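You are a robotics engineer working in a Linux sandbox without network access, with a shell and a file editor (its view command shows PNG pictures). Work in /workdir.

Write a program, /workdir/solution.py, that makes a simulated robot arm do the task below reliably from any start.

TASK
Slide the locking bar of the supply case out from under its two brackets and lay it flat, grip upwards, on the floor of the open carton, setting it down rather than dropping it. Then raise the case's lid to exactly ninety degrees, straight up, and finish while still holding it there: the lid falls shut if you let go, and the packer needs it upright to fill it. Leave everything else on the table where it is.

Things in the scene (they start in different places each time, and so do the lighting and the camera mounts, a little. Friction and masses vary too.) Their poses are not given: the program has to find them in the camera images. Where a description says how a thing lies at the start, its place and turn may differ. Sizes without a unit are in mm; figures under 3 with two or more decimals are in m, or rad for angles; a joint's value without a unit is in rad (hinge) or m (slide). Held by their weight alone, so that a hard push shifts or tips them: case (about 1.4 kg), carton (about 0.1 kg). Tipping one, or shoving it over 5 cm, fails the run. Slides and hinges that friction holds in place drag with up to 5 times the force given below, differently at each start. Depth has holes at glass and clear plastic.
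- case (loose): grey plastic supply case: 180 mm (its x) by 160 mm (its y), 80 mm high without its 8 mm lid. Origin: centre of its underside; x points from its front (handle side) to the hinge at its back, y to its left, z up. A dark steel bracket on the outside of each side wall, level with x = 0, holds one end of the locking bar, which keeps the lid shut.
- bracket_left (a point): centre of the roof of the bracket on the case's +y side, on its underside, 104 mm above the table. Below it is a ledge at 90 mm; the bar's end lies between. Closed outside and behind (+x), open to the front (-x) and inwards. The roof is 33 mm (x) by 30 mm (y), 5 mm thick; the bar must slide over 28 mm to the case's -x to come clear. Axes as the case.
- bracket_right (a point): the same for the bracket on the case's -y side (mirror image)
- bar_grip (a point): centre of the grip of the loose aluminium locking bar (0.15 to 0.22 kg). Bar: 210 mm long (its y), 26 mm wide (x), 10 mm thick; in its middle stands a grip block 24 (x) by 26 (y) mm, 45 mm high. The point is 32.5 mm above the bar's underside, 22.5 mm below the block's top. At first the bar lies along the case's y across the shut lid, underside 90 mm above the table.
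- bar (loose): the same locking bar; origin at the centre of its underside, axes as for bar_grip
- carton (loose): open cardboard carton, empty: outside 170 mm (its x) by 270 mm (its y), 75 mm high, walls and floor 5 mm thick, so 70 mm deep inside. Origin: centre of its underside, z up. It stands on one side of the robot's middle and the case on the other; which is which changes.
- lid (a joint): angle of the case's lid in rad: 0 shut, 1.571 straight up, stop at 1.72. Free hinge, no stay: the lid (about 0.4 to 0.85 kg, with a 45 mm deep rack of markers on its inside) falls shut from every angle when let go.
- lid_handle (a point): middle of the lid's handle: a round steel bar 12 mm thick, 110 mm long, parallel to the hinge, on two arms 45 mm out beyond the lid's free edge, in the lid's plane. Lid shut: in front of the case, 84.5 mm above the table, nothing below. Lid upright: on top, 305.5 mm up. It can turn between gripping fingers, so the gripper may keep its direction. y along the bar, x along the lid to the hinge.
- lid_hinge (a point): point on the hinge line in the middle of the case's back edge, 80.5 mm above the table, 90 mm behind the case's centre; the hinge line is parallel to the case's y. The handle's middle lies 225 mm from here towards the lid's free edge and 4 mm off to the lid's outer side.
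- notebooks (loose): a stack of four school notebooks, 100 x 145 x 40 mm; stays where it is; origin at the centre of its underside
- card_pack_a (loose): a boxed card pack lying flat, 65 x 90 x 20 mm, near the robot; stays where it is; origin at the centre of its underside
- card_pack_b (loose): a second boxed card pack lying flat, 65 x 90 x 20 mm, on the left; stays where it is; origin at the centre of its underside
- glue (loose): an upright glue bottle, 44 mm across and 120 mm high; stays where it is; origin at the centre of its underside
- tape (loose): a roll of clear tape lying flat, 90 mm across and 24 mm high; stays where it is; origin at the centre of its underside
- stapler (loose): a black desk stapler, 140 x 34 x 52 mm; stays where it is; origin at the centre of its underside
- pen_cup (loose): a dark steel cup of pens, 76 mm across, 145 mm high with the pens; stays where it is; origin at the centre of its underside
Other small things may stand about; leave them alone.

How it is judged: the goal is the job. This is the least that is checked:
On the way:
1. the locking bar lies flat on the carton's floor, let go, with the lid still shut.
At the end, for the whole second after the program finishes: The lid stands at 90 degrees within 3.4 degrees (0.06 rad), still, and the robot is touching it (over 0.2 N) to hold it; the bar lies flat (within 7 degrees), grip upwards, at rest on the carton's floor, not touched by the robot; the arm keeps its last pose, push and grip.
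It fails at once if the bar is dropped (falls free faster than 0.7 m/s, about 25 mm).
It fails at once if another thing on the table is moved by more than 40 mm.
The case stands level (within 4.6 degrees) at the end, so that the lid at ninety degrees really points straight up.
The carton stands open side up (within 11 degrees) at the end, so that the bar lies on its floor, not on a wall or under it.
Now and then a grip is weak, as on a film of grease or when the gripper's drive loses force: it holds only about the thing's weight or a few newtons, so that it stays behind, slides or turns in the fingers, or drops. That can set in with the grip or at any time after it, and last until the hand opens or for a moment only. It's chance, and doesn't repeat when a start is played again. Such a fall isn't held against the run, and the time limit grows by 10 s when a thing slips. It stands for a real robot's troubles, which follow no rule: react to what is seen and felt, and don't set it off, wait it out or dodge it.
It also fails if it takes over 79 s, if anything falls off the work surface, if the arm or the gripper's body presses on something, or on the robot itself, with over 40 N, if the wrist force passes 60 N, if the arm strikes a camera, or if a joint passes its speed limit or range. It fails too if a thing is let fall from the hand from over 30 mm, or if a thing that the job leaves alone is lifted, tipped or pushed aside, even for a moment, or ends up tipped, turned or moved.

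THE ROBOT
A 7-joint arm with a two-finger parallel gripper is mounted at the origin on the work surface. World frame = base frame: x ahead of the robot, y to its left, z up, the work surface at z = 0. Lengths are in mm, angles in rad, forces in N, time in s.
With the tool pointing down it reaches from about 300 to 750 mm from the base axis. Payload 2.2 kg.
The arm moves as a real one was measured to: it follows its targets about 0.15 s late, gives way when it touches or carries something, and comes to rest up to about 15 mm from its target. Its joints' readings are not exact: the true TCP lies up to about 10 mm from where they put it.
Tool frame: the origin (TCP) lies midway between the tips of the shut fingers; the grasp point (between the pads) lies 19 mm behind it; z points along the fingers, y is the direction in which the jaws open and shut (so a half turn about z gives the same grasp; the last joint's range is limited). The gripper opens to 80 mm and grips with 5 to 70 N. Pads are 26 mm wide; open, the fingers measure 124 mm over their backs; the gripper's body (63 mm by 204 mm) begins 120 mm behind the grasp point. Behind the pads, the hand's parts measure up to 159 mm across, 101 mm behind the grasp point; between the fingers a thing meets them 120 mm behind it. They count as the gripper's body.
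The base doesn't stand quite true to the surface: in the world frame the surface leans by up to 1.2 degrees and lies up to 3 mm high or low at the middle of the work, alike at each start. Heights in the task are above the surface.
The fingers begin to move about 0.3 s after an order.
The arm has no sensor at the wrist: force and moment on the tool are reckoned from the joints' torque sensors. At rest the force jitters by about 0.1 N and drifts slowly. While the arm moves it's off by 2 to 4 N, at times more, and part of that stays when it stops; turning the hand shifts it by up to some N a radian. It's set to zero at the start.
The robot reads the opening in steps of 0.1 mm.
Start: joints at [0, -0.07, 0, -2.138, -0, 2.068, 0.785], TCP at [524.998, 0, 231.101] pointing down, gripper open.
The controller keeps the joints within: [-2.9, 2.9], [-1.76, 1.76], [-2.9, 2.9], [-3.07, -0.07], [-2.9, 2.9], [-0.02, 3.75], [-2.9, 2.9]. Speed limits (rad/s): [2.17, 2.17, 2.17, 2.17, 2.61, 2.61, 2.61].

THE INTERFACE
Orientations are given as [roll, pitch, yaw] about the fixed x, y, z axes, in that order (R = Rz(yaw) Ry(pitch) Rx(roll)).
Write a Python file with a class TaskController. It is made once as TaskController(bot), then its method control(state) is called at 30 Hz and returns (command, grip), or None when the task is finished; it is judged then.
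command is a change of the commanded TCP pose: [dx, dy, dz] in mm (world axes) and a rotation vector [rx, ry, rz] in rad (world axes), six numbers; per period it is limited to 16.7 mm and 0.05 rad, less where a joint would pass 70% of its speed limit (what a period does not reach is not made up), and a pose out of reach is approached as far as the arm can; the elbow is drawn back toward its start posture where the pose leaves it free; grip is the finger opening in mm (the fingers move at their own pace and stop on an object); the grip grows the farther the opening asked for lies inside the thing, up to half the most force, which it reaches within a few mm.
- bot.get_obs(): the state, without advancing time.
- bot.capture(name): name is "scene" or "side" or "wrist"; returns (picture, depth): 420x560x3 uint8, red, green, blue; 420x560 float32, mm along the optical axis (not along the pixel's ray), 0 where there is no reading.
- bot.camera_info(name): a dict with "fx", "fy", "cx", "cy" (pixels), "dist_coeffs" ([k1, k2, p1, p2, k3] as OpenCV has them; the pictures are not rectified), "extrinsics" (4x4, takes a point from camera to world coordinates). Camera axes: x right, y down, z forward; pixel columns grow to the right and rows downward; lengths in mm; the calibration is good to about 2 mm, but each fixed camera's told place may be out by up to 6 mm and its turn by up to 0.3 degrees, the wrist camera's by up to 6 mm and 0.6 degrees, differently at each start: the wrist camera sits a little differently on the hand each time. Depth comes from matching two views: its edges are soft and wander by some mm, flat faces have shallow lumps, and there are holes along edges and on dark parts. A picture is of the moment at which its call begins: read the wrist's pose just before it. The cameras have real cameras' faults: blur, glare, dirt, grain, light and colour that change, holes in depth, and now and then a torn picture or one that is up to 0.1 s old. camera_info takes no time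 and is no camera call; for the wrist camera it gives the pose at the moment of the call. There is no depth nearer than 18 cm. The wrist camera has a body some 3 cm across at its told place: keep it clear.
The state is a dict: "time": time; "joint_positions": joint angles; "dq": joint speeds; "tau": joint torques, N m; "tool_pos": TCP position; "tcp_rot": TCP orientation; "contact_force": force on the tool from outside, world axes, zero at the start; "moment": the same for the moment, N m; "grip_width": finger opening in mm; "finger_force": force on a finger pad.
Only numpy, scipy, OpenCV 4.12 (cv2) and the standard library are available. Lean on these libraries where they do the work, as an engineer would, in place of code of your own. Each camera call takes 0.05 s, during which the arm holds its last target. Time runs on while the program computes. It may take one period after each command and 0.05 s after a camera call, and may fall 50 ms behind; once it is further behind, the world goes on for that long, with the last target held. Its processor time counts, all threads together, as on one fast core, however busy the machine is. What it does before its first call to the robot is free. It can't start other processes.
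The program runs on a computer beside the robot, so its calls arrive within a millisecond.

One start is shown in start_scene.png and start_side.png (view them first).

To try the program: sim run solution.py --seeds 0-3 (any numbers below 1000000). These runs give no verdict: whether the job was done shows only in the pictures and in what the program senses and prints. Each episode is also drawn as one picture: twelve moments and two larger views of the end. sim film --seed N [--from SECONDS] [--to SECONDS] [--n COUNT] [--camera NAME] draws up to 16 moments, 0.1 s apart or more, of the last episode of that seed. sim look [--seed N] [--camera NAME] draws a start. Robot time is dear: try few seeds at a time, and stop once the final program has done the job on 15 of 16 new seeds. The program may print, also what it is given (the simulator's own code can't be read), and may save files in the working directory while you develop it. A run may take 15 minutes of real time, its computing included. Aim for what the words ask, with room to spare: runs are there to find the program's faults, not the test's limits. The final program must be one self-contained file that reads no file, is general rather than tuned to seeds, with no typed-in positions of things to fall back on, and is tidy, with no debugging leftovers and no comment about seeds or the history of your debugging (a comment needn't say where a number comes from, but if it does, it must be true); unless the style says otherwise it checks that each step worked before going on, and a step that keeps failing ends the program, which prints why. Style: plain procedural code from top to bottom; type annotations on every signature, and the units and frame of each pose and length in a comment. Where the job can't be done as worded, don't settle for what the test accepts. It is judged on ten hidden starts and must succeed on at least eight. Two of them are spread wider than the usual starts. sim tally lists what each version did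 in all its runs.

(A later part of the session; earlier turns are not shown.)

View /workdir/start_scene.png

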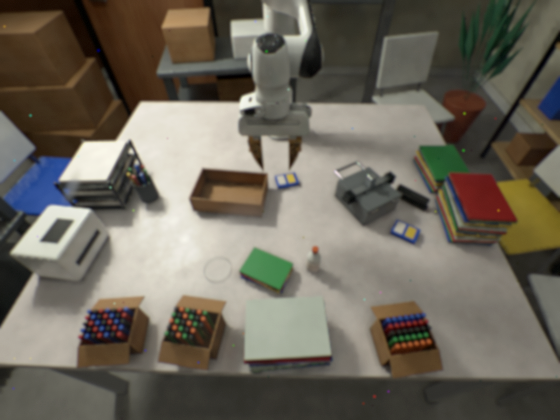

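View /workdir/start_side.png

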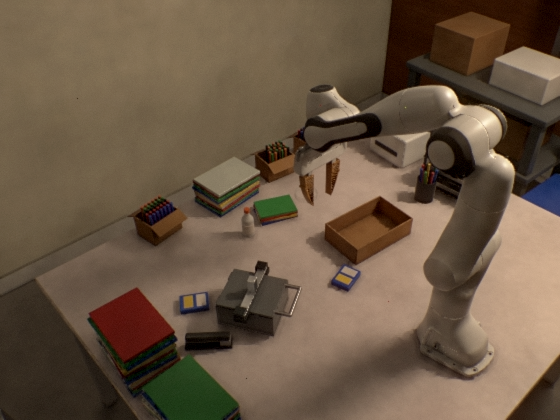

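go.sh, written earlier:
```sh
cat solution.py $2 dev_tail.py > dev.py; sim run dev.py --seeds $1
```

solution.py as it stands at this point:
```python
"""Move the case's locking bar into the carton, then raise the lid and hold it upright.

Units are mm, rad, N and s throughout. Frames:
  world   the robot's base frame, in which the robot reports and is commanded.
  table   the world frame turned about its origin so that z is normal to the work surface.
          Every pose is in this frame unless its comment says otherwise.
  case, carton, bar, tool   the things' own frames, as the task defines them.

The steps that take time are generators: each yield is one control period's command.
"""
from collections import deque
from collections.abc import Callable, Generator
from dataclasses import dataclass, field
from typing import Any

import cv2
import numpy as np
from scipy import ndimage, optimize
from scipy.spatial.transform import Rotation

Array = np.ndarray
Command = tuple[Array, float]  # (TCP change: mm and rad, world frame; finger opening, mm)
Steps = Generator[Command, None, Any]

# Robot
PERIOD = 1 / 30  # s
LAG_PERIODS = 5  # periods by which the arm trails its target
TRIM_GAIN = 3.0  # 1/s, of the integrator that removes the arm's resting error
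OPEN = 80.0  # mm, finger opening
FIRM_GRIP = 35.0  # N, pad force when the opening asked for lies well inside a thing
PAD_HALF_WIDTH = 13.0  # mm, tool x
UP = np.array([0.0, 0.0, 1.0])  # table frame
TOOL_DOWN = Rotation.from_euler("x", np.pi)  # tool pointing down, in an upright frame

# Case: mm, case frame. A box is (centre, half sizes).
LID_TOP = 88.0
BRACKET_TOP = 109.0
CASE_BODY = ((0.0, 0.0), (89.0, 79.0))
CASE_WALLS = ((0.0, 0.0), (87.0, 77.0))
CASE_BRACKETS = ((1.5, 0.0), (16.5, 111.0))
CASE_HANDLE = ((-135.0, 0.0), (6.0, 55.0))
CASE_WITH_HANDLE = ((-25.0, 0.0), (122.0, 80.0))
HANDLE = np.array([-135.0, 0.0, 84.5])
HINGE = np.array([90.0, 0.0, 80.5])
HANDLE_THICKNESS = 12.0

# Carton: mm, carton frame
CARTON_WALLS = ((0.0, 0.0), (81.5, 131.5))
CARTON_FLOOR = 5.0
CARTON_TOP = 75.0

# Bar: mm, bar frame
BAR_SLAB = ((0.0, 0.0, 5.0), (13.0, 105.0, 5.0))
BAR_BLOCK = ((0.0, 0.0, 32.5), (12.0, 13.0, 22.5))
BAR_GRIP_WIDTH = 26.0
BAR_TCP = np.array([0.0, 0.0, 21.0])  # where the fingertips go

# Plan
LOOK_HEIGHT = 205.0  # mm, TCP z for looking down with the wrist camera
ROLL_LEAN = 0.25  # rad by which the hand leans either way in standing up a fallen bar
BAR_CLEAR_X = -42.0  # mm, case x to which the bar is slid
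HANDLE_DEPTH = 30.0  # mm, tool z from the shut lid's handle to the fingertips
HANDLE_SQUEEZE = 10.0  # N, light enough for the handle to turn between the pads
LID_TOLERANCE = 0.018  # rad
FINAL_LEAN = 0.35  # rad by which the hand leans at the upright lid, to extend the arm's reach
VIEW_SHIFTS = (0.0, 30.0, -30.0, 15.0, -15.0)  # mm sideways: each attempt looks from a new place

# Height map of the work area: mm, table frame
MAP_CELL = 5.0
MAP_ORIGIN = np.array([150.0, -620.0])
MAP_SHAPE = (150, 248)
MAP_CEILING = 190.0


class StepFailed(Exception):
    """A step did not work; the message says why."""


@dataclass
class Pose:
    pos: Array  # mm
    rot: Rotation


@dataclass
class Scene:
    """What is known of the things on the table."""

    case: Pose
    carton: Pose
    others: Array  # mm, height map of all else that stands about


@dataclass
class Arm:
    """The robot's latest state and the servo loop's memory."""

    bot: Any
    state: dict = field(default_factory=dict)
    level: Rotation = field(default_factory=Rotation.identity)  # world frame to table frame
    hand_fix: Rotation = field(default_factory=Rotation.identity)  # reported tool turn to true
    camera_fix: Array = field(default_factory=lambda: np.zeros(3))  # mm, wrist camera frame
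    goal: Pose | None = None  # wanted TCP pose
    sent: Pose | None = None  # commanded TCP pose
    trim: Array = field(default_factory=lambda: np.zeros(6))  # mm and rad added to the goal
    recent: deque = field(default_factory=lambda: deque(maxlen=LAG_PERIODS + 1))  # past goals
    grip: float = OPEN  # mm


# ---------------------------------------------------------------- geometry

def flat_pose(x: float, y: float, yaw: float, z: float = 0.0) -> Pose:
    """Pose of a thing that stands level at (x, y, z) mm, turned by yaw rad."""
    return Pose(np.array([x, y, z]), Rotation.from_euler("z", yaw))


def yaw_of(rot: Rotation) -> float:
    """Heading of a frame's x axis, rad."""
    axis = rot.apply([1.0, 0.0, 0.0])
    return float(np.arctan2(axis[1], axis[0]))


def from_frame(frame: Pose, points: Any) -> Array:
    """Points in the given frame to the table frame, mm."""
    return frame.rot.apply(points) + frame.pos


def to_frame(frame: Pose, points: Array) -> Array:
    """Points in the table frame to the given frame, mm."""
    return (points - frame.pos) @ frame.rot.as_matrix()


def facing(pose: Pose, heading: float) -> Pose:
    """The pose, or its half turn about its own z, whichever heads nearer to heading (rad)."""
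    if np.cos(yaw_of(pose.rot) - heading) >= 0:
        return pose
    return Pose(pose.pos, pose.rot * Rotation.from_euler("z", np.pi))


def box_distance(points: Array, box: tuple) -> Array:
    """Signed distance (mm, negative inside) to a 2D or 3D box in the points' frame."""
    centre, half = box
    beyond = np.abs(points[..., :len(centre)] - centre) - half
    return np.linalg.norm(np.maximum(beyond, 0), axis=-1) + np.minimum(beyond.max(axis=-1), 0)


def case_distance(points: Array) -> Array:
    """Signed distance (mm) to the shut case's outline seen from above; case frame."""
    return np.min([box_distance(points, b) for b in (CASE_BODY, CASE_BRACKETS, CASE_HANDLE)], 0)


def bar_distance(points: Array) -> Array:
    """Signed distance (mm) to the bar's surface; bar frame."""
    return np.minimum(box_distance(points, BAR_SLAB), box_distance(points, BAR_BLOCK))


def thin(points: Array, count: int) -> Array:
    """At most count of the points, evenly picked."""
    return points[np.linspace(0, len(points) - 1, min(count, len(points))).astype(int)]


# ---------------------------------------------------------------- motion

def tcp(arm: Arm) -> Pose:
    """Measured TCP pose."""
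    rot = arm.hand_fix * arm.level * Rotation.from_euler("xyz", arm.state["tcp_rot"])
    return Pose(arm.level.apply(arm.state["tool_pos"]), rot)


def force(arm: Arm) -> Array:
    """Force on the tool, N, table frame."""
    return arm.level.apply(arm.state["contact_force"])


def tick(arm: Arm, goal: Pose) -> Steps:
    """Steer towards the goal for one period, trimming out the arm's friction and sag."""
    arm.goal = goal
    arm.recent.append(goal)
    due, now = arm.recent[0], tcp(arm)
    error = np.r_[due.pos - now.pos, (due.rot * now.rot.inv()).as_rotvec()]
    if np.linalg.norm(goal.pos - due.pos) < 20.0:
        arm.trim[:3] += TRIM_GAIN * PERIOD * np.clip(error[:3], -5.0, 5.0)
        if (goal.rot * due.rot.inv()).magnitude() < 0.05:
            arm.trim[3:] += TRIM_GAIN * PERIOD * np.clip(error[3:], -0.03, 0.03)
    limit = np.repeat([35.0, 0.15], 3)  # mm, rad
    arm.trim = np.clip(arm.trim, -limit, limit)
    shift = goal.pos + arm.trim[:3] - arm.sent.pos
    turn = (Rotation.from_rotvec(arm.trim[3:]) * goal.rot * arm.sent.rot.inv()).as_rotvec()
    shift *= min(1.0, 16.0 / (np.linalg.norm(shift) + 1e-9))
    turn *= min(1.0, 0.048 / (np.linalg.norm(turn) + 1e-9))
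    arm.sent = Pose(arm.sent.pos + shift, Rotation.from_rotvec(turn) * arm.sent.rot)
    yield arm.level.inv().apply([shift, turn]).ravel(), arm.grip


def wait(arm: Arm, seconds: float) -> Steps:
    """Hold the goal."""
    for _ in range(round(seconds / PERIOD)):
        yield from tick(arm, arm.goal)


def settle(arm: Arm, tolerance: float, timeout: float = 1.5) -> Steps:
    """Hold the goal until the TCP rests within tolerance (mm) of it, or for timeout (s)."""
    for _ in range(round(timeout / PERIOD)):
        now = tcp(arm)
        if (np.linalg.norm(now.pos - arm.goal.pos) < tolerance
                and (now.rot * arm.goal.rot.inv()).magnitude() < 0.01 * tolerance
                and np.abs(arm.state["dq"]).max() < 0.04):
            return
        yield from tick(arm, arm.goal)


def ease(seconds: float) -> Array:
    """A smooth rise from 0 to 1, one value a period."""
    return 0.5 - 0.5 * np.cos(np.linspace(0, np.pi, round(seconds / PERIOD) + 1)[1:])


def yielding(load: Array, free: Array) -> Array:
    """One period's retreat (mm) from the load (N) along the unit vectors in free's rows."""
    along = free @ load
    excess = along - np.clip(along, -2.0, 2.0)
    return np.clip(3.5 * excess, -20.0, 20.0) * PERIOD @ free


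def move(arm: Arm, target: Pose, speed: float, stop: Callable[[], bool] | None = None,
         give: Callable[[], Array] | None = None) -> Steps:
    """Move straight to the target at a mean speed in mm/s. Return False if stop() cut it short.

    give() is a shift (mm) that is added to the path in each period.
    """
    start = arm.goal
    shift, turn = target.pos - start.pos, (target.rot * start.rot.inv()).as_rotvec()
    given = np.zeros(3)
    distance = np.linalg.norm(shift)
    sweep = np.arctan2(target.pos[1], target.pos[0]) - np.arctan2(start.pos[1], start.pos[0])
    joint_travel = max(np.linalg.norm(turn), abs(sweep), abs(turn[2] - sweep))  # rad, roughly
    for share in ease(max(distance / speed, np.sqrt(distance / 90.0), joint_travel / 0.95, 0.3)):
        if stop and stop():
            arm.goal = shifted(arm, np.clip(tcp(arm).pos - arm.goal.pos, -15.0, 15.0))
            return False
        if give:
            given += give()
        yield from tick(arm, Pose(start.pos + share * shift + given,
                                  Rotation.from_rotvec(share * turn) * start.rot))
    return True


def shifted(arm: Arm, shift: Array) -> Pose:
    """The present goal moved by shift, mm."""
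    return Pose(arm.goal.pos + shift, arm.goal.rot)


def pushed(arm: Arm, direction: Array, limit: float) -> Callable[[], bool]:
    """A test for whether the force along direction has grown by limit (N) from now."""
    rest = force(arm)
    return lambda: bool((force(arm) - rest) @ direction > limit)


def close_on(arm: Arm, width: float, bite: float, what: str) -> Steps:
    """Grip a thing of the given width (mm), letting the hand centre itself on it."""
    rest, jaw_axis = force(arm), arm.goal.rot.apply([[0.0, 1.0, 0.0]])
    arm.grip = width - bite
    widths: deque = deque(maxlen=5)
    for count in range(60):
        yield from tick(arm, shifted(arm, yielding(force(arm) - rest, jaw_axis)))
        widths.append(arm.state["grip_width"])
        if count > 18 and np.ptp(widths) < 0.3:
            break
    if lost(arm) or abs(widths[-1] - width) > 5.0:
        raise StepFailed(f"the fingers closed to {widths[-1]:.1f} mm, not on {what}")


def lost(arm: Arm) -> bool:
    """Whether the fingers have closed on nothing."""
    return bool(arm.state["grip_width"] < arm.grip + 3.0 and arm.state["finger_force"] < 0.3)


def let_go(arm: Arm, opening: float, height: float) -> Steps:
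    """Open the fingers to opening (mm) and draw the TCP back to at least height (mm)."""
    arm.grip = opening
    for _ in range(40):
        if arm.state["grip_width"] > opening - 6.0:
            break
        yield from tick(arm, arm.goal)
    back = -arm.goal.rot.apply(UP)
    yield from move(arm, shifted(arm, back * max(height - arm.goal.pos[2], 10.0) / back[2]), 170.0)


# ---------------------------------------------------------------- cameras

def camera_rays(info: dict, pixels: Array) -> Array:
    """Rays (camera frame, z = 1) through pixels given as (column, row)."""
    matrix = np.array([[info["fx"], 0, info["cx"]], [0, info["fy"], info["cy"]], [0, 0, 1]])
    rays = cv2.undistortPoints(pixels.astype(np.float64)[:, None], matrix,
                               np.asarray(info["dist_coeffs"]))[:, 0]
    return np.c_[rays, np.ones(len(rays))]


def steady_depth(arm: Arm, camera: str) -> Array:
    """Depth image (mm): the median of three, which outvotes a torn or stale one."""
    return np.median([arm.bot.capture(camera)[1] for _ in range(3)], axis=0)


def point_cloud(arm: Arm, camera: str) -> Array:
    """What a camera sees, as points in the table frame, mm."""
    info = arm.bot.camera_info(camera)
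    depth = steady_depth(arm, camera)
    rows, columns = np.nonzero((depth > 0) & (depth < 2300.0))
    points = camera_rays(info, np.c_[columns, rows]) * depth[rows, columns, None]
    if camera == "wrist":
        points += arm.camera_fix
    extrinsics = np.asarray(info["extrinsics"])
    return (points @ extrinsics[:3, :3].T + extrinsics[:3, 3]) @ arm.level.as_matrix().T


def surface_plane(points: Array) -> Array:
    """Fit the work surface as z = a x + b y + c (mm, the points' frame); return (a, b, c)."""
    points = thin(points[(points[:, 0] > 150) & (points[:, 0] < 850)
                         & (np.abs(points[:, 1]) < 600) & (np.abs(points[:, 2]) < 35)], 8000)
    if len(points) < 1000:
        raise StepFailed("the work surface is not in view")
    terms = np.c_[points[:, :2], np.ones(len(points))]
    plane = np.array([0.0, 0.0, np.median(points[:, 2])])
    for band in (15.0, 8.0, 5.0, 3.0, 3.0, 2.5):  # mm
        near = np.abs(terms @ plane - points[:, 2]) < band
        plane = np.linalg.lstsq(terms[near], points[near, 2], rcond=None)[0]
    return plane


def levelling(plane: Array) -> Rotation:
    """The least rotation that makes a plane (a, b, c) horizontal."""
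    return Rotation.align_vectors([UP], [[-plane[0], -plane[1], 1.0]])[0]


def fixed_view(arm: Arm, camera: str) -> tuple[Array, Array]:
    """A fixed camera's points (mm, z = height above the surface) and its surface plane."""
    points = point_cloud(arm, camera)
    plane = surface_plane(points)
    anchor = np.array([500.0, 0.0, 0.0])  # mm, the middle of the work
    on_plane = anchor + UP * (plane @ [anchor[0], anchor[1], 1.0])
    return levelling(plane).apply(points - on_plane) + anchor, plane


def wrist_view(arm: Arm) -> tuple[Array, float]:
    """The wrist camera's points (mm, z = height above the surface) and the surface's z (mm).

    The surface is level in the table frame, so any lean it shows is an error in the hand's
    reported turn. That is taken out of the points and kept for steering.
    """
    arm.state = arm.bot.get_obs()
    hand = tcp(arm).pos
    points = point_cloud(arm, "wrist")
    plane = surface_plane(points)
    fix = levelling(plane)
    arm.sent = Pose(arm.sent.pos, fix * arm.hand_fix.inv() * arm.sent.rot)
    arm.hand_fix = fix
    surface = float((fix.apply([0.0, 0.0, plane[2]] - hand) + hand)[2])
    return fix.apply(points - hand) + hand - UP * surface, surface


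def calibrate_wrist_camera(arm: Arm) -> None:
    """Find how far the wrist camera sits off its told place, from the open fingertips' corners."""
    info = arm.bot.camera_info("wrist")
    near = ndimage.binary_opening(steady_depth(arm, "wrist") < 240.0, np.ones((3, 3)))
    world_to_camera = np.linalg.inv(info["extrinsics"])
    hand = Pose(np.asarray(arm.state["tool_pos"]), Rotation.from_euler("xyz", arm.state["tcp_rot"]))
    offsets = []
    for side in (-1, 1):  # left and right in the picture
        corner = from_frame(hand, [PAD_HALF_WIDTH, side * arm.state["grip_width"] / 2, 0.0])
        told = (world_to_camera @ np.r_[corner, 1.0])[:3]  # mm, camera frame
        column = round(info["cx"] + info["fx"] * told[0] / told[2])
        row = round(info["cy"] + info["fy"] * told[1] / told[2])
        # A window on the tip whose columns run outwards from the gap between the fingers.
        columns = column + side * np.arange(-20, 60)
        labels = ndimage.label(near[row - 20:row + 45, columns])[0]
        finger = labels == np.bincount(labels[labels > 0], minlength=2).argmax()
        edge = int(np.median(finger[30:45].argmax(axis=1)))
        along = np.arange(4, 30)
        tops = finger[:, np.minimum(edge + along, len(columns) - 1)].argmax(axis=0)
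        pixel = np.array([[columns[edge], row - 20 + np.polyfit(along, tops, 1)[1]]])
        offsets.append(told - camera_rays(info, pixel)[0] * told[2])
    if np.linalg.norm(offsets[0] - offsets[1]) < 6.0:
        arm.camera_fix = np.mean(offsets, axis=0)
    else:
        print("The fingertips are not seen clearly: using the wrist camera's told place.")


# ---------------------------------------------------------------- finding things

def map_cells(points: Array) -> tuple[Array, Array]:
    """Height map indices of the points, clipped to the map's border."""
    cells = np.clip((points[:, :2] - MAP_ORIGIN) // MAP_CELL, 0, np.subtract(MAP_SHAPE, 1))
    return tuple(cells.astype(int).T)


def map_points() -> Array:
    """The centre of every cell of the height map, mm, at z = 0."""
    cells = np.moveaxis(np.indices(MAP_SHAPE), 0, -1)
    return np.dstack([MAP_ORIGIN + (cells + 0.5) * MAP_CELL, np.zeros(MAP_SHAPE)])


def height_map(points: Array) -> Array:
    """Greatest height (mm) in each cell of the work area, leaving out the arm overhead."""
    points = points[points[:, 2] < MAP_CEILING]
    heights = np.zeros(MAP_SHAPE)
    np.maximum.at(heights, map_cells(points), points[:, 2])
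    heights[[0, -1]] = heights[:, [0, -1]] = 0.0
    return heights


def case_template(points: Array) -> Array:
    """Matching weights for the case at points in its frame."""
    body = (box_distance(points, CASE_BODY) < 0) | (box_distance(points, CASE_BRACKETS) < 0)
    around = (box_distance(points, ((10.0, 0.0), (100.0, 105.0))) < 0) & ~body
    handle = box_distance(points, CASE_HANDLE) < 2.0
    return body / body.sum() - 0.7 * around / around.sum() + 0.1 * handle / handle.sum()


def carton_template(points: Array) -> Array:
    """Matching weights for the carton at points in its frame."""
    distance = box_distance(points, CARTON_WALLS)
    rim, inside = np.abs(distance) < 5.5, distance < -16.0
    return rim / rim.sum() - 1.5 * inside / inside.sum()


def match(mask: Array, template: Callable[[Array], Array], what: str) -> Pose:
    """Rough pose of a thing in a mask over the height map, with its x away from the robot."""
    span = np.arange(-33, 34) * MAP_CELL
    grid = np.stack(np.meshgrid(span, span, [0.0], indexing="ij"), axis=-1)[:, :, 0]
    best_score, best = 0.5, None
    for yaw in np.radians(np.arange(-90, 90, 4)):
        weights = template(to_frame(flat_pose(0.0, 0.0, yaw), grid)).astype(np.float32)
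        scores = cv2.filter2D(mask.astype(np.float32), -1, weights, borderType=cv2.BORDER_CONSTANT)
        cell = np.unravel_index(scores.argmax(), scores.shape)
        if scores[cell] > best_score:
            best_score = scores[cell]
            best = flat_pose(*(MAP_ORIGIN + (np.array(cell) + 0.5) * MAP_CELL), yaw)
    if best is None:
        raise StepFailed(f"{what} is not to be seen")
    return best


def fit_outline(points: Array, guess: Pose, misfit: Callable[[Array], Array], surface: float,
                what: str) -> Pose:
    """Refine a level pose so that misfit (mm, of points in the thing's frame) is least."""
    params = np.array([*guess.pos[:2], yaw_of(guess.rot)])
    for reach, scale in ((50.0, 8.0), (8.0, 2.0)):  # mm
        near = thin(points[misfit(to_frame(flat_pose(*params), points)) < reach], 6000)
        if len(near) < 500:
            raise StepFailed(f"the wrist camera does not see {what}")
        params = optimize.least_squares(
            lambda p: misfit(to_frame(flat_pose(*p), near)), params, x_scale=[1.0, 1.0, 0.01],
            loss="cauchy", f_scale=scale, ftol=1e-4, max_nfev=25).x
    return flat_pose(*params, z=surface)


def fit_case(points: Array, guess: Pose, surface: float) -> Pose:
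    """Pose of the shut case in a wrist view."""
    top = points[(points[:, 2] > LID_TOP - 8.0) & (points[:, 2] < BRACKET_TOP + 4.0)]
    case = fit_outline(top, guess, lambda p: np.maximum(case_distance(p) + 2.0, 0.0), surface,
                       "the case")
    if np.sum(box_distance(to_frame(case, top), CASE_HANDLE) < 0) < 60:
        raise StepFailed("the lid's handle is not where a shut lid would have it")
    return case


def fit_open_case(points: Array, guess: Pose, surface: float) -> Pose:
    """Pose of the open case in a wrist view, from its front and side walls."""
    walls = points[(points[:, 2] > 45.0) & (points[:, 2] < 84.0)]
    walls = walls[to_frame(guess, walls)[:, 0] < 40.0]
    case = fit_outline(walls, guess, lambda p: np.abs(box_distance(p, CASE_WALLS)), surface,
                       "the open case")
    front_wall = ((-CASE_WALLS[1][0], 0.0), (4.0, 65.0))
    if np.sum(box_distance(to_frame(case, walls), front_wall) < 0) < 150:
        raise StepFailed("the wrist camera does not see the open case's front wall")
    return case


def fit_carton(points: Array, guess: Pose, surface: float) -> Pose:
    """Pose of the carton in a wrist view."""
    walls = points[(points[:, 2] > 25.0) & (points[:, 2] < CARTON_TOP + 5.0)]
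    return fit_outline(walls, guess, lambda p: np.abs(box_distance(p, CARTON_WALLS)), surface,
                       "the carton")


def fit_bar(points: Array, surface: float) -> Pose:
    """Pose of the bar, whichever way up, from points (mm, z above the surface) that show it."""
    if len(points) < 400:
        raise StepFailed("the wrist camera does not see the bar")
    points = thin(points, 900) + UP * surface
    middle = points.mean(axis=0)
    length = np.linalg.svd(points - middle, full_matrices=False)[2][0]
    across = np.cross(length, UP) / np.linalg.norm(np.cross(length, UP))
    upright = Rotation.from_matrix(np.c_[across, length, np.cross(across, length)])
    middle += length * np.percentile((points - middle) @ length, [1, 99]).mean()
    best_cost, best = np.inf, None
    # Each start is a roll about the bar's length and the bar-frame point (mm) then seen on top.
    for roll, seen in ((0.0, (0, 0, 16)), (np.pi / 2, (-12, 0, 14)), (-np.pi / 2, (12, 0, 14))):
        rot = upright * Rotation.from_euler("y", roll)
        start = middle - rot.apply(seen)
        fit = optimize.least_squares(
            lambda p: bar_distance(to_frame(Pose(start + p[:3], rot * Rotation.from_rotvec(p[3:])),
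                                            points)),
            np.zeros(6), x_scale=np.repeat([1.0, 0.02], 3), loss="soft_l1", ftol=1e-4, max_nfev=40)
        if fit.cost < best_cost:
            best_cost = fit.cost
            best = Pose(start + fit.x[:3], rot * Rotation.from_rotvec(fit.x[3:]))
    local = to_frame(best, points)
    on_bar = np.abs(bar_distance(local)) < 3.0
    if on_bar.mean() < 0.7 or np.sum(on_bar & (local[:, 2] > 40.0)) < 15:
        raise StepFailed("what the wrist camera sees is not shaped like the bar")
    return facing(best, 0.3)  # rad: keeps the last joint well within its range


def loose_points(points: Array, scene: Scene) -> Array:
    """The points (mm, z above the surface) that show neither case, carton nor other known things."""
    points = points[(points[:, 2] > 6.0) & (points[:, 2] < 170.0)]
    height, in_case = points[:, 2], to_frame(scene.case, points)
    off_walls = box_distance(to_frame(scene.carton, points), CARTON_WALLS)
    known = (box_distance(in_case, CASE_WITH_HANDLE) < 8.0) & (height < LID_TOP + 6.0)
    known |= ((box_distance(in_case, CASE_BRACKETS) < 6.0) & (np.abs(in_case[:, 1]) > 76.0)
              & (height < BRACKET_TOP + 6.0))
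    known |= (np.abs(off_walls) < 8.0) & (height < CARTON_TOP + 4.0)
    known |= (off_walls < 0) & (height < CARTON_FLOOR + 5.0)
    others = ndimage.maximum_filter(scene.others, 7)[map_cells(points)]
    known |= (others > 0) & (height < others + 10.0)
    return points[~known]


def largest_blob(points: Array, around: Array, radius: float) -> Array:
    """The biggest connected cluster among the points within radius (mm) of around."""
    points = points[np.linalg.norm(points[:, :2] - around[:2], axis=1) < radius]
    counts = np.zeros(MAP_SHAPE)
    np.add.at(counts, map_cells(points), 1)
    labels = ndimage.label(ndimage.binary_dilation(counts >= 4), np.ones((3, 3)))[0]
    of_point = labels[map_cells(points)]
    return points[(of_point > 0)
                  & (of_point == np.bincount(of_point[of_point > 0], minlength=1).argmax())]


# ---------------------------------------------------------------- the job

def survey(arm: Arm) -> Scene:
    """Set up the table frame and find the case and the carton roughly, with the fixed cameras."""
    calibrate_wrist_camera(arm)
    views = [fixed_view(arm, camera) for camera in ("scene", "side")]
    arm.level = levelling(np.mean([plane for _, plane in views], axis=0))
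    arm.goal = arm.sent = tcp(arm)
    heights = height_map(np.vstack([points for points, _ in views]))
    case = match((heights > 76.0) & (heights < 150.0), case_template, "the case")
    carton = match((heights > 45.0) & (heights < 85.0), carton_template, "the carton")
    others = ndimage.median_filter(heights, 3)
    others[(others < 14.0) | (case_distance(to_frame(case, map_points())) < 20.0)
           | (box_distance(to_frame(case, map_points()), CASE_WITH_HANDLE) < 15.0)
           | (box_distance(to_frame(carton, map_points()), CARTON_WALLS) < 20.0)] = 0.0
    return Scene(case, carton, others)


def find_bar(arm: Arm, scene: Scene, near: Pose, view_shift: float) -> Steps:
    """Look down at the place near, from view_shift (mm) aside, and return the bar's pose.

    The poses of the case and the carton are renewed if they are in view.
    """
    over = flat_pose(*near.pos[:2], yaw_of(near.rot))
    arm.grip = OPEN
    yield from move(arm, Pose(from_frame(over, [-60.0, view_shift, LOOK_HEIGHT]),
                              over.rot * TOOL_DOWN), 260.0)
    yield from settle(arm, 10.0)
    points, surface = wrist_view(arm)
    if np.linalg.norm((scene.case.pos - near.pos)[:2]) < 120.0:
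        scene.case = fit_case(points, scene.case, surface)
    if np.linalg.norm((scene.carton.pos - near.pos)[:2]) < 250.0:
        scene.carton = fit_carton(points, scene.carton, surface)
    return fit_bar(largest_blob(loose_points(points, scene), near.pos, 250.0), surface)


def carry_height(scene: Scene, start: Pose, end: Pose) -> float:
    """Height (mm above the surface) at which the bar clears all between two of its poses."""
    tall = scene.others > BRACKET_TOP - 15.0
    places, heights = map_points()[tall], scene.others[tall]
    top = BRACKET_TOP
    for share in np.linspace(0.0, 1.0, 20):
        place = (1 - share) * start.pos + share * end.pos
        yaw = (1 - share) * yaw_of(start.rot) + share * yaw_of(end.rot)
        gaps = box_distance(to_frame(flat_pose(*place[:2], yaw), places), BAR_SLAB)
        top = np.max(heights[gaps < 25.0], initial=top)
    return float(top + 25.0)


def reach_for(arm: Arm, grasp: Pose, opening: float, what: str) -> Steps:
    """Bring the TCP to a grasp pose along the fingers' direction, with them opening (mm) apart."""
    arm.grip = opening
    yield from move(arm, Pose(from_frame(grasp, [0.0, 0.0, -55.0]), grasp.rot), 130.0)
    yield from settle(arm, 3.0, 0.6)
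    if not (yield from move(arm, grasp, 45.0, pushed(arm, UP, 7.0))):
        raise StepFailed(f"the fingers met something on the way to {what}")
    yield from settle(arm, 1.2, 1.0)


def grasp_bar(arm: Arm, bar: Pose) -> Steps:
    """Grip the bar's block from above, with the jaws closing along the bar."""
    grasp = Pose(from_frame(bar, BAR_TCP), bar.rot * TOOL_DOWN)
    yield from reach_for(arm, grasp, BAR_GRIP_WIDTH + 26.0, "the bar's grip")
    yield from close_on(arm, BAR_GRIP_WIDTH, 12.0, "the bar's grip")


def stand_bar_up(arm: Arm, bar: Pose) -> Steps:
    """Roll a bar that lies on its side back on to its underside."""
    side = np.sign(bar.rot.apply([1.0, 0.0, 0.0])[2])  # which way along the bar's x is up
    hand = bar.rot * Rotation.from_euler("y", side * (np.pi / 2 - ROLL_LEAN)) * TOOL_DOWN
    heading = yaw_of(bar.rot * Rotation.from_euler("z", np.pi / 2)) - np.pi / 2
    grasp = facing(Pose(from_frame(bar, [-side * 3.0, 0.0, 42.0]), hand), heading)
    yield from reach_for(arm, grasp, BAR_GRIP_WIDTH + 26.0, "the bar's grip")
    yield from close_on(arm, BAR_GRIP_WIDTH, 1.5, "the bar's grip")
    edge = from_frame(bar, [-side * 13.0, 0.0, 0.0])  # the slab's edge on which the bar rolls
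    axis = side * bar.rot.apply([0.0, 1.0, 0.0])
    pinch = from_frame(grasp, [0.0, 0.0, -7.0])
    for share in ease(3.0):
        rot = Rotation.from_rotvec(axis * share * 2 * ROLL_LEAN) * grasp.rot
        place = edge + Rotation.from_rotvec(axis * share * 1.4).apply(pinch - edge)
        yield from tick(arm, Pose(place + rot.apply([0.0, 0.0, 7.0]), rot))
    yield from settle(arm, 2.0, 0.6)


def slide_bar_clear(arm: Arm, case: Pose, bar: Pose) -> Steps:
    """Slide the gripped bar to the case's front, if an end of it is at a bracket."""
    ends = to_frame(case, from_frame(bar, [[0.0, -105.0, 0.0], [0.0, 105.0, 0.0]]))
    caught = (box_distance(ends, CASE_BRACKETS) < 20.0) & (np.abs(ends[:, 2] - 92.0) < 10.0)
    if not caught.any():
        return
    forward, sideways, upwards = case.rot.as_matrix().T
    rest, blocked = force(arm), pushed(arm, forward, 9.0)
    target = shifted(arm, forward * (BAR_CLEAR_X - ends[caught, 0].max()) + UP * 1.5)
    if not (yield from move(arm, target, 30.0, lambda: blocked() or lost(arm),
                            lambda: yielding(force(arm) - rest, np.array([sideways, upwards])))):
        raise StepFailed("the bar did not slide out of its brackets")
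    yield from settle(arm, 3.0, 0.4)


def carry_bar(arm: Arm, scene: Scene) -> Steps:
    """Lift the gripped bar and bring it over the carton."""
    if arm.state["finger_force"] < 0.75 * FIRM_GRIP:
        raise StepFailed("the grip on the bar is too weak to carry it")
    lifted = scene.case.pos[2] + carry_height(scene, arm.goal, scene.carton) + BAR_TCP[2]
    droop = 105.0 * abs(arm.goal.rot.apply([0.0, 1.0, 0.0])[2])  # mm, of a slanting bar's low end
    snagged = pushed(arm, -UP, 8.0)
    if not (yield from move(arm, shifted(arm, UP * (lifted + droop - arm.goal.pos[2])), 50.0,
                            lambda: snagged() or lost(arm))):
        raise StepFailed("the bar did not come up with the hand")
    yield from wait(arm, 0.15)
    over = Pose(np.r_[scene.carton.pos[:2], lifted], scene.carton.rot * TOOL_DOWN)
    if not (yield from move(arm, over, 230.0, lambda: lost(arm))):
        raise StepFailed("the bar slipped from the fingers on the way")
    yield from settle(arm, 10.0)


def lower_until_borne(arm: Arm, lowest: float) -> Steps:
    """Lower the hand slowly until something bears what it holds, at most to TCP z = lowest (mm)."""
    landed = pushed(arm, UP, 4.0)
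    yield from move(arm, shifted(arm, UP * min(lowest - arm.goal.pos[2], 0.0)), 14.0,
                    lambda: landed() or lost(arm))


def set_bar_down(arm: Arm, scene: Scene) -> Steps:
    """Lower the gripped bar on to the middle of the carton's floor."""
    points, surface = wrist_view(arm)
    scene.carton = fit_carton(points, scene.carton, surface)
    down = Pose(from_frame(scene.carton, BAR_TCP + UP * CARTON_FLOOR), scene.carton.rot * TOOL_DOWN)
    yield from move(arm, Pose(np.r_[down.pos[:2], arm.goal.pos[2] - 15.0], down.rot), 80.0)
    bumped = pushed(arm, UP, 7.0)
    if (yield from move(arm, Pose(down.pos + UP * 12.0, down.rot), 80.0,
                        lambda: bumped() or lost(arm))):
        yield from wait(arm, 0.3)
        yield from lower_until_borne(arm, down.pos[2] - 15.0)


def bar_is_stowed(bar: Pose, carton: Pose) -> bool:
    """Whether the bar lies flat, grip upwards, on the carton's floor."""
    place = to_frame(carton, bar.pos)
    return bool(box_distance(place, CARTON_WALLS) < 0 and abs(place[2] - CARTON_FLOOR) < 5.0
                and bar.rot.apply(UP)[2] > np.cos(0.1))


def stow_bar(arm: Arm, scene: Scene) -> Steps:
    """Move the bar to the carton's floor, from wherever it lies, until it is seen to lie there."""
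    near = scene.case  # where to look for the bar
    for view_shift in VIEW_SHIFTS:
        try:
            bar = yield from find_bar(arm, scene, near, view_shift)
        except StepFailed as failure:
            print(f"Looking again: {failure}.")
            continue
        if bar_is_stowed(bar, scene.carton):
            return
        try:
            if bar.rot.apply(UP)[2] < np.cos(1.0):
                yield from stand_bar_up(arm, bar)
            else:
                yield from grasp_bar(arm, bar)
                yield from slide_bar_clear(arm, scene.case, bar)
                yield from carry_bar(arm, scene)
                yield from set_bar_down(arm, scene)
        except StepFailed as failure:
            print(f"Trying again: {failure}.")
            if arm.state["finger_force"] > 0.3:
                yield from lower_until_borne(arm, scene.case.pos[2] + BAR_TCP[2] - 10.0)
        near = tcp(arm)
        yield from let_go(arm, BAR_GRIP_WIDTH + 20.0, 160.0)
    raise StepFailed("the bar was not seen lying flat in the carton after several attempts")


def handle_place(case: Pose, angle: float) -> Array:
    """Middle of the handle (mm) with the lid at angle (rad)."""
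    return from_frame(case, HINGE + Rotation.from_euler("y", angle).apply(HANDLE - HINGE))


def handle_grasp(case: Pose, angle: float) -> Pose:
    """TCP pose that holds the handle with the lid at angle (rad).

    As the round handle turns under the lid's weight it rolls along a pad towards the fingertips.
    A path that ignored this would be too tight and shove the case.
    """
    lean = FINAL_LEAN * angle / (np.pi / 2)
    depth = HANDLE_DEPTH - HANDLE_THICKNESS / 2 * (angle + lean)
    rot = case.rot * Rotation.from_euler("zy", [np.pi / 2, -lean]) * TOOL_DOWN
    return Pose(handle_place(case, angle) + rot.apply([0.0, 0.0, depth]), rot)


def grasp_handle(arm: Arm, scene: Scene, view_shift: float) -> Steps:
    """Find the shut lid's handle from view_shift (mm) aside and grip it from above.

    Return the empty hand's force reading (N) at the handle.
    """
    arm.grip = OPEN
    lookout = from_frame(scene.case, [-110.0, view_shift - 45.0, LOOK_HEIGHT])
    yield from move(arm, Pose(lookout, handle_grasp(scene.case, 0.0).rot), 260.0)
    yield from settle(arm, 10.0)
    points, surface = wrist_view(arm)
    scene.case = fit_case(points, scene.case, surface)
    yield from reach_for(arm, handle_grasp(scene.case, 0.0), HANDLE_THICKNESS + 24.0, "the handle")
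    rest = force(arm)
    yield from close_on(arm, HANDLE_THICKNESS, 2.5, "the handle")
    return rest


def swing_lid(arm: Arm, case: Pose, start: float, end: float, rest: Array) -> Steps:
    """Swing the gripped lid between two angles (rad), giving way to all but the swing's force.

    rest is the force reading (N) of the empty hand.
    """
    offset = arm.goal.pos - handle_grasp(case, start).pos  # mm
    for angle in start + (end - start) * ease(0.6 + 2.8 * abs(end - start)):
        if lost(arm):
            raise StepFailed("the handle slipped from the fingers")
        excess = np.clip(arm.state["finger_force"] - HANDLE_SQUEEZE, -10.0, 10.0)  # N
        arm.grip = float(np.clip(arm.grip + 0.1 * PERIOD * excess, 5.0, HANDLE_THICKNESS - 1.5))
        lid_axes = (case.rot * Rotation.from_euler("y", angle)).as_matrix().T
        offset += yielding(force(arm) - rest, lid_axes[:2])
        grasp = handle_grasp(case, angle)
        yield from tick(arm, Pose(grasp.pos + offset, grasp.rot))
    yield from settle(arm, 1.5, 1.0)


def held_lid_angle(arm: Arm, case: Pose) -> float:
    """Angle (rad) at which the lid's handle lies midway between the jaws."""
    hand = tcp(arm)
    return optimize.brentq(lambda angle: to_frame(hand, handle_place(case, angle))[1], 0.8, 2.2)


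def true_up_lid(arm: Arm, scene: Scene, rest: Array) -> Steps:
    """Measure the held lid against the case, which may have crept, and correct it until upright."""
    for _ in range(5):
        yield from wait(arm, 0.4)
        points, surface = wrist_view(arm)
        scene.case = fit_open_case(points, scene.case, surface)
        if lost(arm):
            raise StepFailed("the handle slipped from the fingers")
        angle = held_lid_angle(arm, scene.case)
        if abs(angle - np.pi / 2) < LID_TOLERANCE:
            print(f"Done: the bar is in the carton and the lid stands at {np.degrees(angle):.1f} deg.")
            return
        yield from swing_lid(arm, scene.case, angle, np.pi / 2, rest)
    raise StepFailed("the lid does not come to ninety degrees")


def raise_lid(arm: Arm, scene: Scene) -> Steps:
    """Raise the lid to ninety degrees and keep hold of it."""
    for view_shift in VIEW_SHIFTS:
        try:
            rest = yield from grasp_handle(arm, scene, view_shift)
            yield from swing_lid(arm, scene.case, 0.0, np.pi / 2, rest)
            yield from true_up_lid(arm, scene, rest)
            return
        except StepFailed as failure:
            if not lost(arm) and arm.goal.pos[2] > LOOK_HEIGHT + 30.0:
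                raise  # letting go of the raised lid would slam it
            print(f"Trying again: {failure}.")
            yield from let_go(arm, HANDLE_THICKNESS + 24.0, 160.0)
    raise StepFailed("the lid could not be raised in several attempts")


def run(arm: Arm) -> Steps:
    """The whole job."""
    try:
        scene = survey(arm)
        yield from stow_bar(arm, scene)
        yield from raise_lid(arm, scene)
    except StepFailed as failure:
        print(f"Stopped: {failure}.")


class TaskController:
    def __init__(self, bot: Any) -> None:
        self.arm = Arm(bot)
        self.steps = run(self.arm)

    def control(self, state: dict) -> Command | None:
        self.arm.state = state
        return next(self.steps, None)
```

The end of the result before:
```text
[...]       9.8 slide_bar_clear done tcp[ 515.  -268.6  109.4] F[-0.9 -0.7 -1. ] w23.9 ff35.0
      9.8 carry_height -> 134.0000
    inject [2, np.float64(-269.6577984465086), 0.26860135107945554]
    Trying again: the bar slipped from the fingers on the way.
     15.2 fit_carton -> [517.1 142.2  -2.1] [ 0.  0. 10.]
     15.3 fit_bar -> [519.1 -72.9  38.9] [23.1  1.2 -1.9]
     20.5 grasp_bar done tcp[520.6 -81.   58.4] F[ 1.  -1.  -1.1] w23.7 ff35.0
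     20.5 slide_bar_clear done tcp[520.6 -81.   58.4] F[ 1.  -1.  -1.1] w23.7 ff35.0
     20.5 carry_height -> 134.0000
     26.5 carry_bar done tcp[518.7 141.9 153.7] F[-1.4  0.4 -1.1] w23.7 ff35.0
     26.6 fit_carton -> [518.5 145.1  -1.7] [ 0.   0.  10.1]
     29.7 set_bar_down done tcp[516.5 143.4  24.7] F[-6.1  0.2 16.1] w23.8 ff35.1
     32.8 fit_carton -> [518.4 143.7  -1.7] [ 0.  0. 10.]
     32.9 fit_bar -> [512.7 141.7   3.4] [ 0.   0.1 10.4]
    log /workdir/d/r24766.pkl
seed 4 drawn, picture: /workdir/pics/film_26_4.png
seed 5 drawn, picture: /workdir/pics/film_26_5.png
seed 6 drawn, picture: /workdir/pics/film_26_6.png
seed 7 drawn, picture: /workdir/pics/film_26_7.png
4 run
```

```bash
cd /workdir; cat > ed.py <<'E'
s=open('solution.py').read()
def rep(a,b):
    global s
    assert s.count(a)==1,(s.count(a),a); s=s.replace(a,b)
def between(a,b,new):
    global s
    i=s.index(a);j=s.index(b,i);s=s[:i]+new+s[j:]
def save(): open('solution.py','w').write(s)
E
python3 - <<'E'
from ed import *
between("def facing(","def box_distance(","")
rep("    return facing(best, 0.3)  # rad: keeps the last joint well within its range",'''    # Of the bar's two like poses, take the one that keeps the last joint well within its range.
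    if best.rot.apply([0.0, 1.0, 0.0]) @ [-0.3, 1.0, 0.0] < 0:
        best.rot = best.rot * Rotation.from_euler("z", np.pi)
    return best''')
between("    heading = yaw_of(bar.rot *","    yield from reach_for","    grasp = Pose(from_frame(bar, [-side * 3.0, 0.0, 42.0]), hand)\n")
rep("over, 230.0,","over, 170.0,")
save()
E
cat > x3.py <<'E'

def set_bar_down(arm,scene,f=set_bar_down,n=[0]):
    # first time: lay the bar on its side in the carton
    n[0]+=1
    if n[0]>1:
        yield from f(arm,scene);return
    points, surface = wrist_view(arm)
    scene.carton = fit_carton(points, scene.carton, surface)
    R=scene.carton.rot*Rotation.from_euler('y',-.92)*TOOL_DOWN
    yield from move(arm,Pose(from_frame(scene.carton,[15,0,130]),R),100)
    yield from move(arm,Pose(from_frame(scene.carton,[15,0,40]),R),80)
    yield from wait(arm,.3)
    yield from lower_until_borne(arm,10)
def raise_lid(arm,scene):
    yield from wait(arm,.1)
E
sh go.sh 6-7 x3.py
```

```text
seed 6: ran (23.31 s, 0.47 s of it while the program computed)
  peaks (forces smoothed over 0.04 s; joint_speed as a share of its limit): {'wrist_N': 3.47, 'joint_speed': 0.75}
  printed:
      0.7 survey -> [617.5 157.5   0. ] [  0.   0. -30.][ 497.5 -242.5    0. ] [ 0.  0. -6.][-1.3 -0.3  0. ]
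      2.7 fit_case -> [620.5 154.2  -1.1] [  0.    0.  -30.5]
      2.8 fit_bar -> [617.5 153.5  88.8] [  0.   -0.3 -30.8]
      6.4 grasp_bar done tcp[618.  154.1 109.5] F[ 0.1 -0.7  1.6] w24.1 ff35.0
      7.8 slide_bar_clear done tcp[579.8 173.6 109.7] F[ 1.4 -0.4 -1.8] w23.9 ff35.0
      7.8 carry_height -> 134.0000
     12.8 carry_bar done tcp[ 497.8 -242.   153.8] F[-0.9 -0.8 -1.2] w23.9 ff35.0
     13.0 fit_carton -> [ 499.8 -253.    -0.9] [ 0.   0.  -5.8]
     16.9 set_bar_down done tcp[ 513.7 -251.6   23.1] F[-1.4 -1.3  4.2] w24.1 ff35.1
     21.8 fit_carton -> [ 501.2 -253.2   -1.6] [ 0.   0.  -5.9]
     21.9 fit_bar -> [ 544.  -258.1    3.2] [-0.  -0.4 -6. ]
    log /workdir/d/r31875.pkl
seed 7: ran (25.95 s, 0.48 s of it while the program computed)
  peaks (forces smoothed over 0.04 s; joint_speed as a share of its limit): {'wrist_N': 4.72, 'joint_speed': 0.73}
  printed:
      0.7 survey -> [ 562.5 -272.5    0. ] [  0.   0. -22.][512.5 152.5   0. ] [ 0.  0. 10.][1.7 0.6 0. ]
      4.0 fit_case -> [ 557.9 -285.    -1.1] [  0.    0.  -23.5]
      4.1 fit_bar -> [ 555.9 -285.6   88.9] [  0.    0.  -23.3]
      8.0 grasp_bar done tcp[ 557.6 -285.6  110.5] F[-0.2 -0.2  1.8] w23.9 ff35.0
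      9.8 slide_bar_clear done tcp[ 514.3 -268.9  110.7] F[-1.  -0.7 -1.3] w23.9 ff35.0
      9.8 carry_height -> 134.0000
     14.8 carry_bar done tcp[513.7 152.6 153.3] F[-1.  -0.8 -2. ] w23.9 ff35.0
     14.9 fit_carton -> [518.7 145.5  -1.9] [ 0.   0.  10.3]
     19.3 set_bar_down done tcp[536.9 147.9  37.3] F[-0.8 -0.6 -1.8] w23.9 ff35.0
     24.5 fit_carton -> [508.7 139.4  -2.9] [ 0.  0. 10.]
     24.6 fit_bar -> [547.5 140.    2.2] [-0.   0.3  9.2]
    log /workdir/d/r31876.pkl
seed 6 drawn, picture: /workdir/pics/film_28_6.png
seed 7 drawn, picture: /workdir/pics/film_28_7.png
2 run
```

```bash
cd /workdir; python3 - <<'E'
s=open('x3.py').read()
i=s.index("    R=scene");j=s.index("def raise_lid")
s=s[:i]+'''    R=scene.carton.rot*Rotation.from_euler('y',-.6)*TOOL_DOWN
    yield from move(arm,Pose(from_frame(scene.carton,[15,0,170]),R),60)
    R=scene.carton.rot*Rotation.from_euler('y',-1.2)*TOOL_DOWN
    yield from move(arm,Pose(from_frame(scene.carton,[15,0,115]),R),30)
    yield from wait(arm,.3)
    arm.grip=50
    yield from wait(arm,.8)
    yield from move(arm,Pose(from_frame(scene.carton,[0,0,200]),scene.carton.rot*TOOL_DOWN),40)
'''+s[j:]
open('x3.py','w').write(s)
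E
sh go.sh 4-5 x3.py
```

```text
seed 4: ran (65.66 s, 0.71 s of it while the program computed)
  peaks (forces smoothed over 0.04 s; joint_speed as a share of its limit): {'wrist_N': 7.17, 'joint_speed': 0.85}
  printed:
      0.7 survey -> [467.5 307.5   0. ] [0. 0. 2.][ 627.5 -262.5    0. ] [  0.   0. -10.][0.4 4.  0. ]
      4.3 fit_case -> [471.4 303.7  -8.3] [0. 0. 2.]
      4.4 fit_bar -> [470.3 305.9  82.3] [-0. -0.  2.]
      9.0 grasp_bar done tcp[471.6 306.4 102.6] F[ 2.3  0.7 -1.4] w24.2 ff35.0
     10.6 slide_bar_clear done tcp[428.2 303.  105.6] F[ 0.3  0.6 -1.7] w24.2 ff35.0
     10.6 carry_height -> 134.0000
     16.6 carry_bar done tcp[ 625.6 -261.9  146.7] F[ 1.   1.4 -2.2] w24.2 ff35.0
     16.8 fit_carton -> [ 630.7 -269.4   -5.6] [  0.    0.  -10.7]
     22.5 set_bar_down done tcp[ 631.7 -271.1  197.5] F[0.8 1.  0.5] w50.0 ff0.0
     25.4 fit_carton -> [ 630.3 -270.1   -6.5] [  0.   0. -11.]
     25.4 fit_bar -> [ 655.7 -298.3   12. ] [-178.1  -88.4  168.1]
     34.0 stand_bar_up done tcp[ 641.4 -297.8   38.1] F[ 2.1  1.1 -1.3] w24.8 ff12.3
     38.5 fit_carton -> [ 629.5 -272.3   -6.2] [  0.    0.  -11.1]
     38.6 fit_bar -> [ 671.5 -301.1   12.2] [-179.5  -88.5  168.8]
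    Trying again: the fingers closed to 24.6 mm, not on the bar's grip.
     47.9 fit_carton -> [ 630.4 -272.3   -6.9] [  0.    0.  -11.1]
     48.0 fit_bar -> [ 672.1 -301.5   11.6] [-175.7  -88.5  165.2]
    Trying again: the fingers closed to 24.6 mm, not on the bar's grip.
     57.4 fit_carton -> [ 630.2 -272.8   -6.8] [  0.    0.  -11.1]
     57.5 fit_bar -> [ 672.  -301.5   11.6] [-175.1  -88.8  164.7]
    Trying again: the fingers closed to 24.6 mm, not on the bar's grip.
    Stopped: the bar was not seen lying flat in the carton after several attempts.
    log /workdir/d/r1616.pkl
seed 5: ran (67.78 s, 0.72 s of it while the program computed)
  peaks (forces smoothed over 0.04 s; joint_speed as a share of its limit): {'wrist_N': 15.64, 'joint_speed': 0.69}
  printed:
      0.7 survey -> [ 602.5 -227.5    0. ] [ 0.  0. 14.][542.5 327.5   0. ] [  0.   0. -14.][-1.3  6.3  0. ]
      3.6 fit_case -> [ 598.7 -238.7   -3.4] [ 0.   0.  13.2]
      3.7 fit_bar -> [ 598.1 -238.8   86.6] [ 0.  -0.4 13. ]
      7.3 grasp_bar done tcp[ 598.6 -239.   107.3] F[ 0.4 -0.7  0.5] w24.1 ff35.0
      8.7 slide_bar_clear done tcp[ 554.9 -248.   108.2] F[ 1.  -0.4 -2. ] w23.9 ff35.0
      8.7 carry_height -> 134.0000
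     14.2 carry_bar done tcp[545.3 325.7 150.9] F[ 1.1 -1.  -2.8] w23.9 ff35.0
     14.3 fit_carton -> [549.4 327.9  -3.9] [  0.    0.  -15.4]
     20.1 set_bar_down done tcp[547.1 330.  190. ] F[ 0.9 -1.  -0.6] w50.0 ff0.0
     22.9 fit_carton -> [549.5 326.8  -4.2] [  0.    0.  -15.6]
     23.0 fit_bar -> [574.3 318.4  13.9] [178.5 -88.8 165. ]
     31.6 stand_bar_up done tcp[581.4 317.5  39.9] F[ 2.2 -0.6 -2.5] w24.8 ff11.8
     36.0 fit_carton -> [551.  324.9  -4.3] [  0.    0.  -15.7]
     36.0 fit_bar -> [604.  310.1  13.8] [-179.   -88.8  160.9]
     44.5 stand_bar_up done tcp[611.9 309.4  39.6] F[ 1.5 -1.6 -2.4] w24.8 ff13.9
     48.9 fit_carton -> [578.1 322.3  -4.1] [  0.    0.  -18.9]
     49.0 fit_bar -> [632.3 302.5  14. ] [179.5 -88.7 161.2]
     57.5 stand_bar_up done tcp[640.9 301.9  39.3] F[ 2.  -0.5 -1.7] w24.8 ff13.9
     61.9 fit_carton -> [608.1 316.9  -4.1] [  0.    0.  -20.8]
     62.0 fit_bar -> [661.6 294.9  14.2] [177.9 -88.6 161.3]
    Trying again: the fingers met something on the way to the bar's grip.
    Stopped: the bar was not seen lying flat in the carton after several attempts.
    log /workdir/d/r1617.pkl
seed 4 drawn, picture: /workdir/pics/film_30_4.png
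seed 5 drawn, picture: /workdir/pics/film_30_5.png
2 run
```

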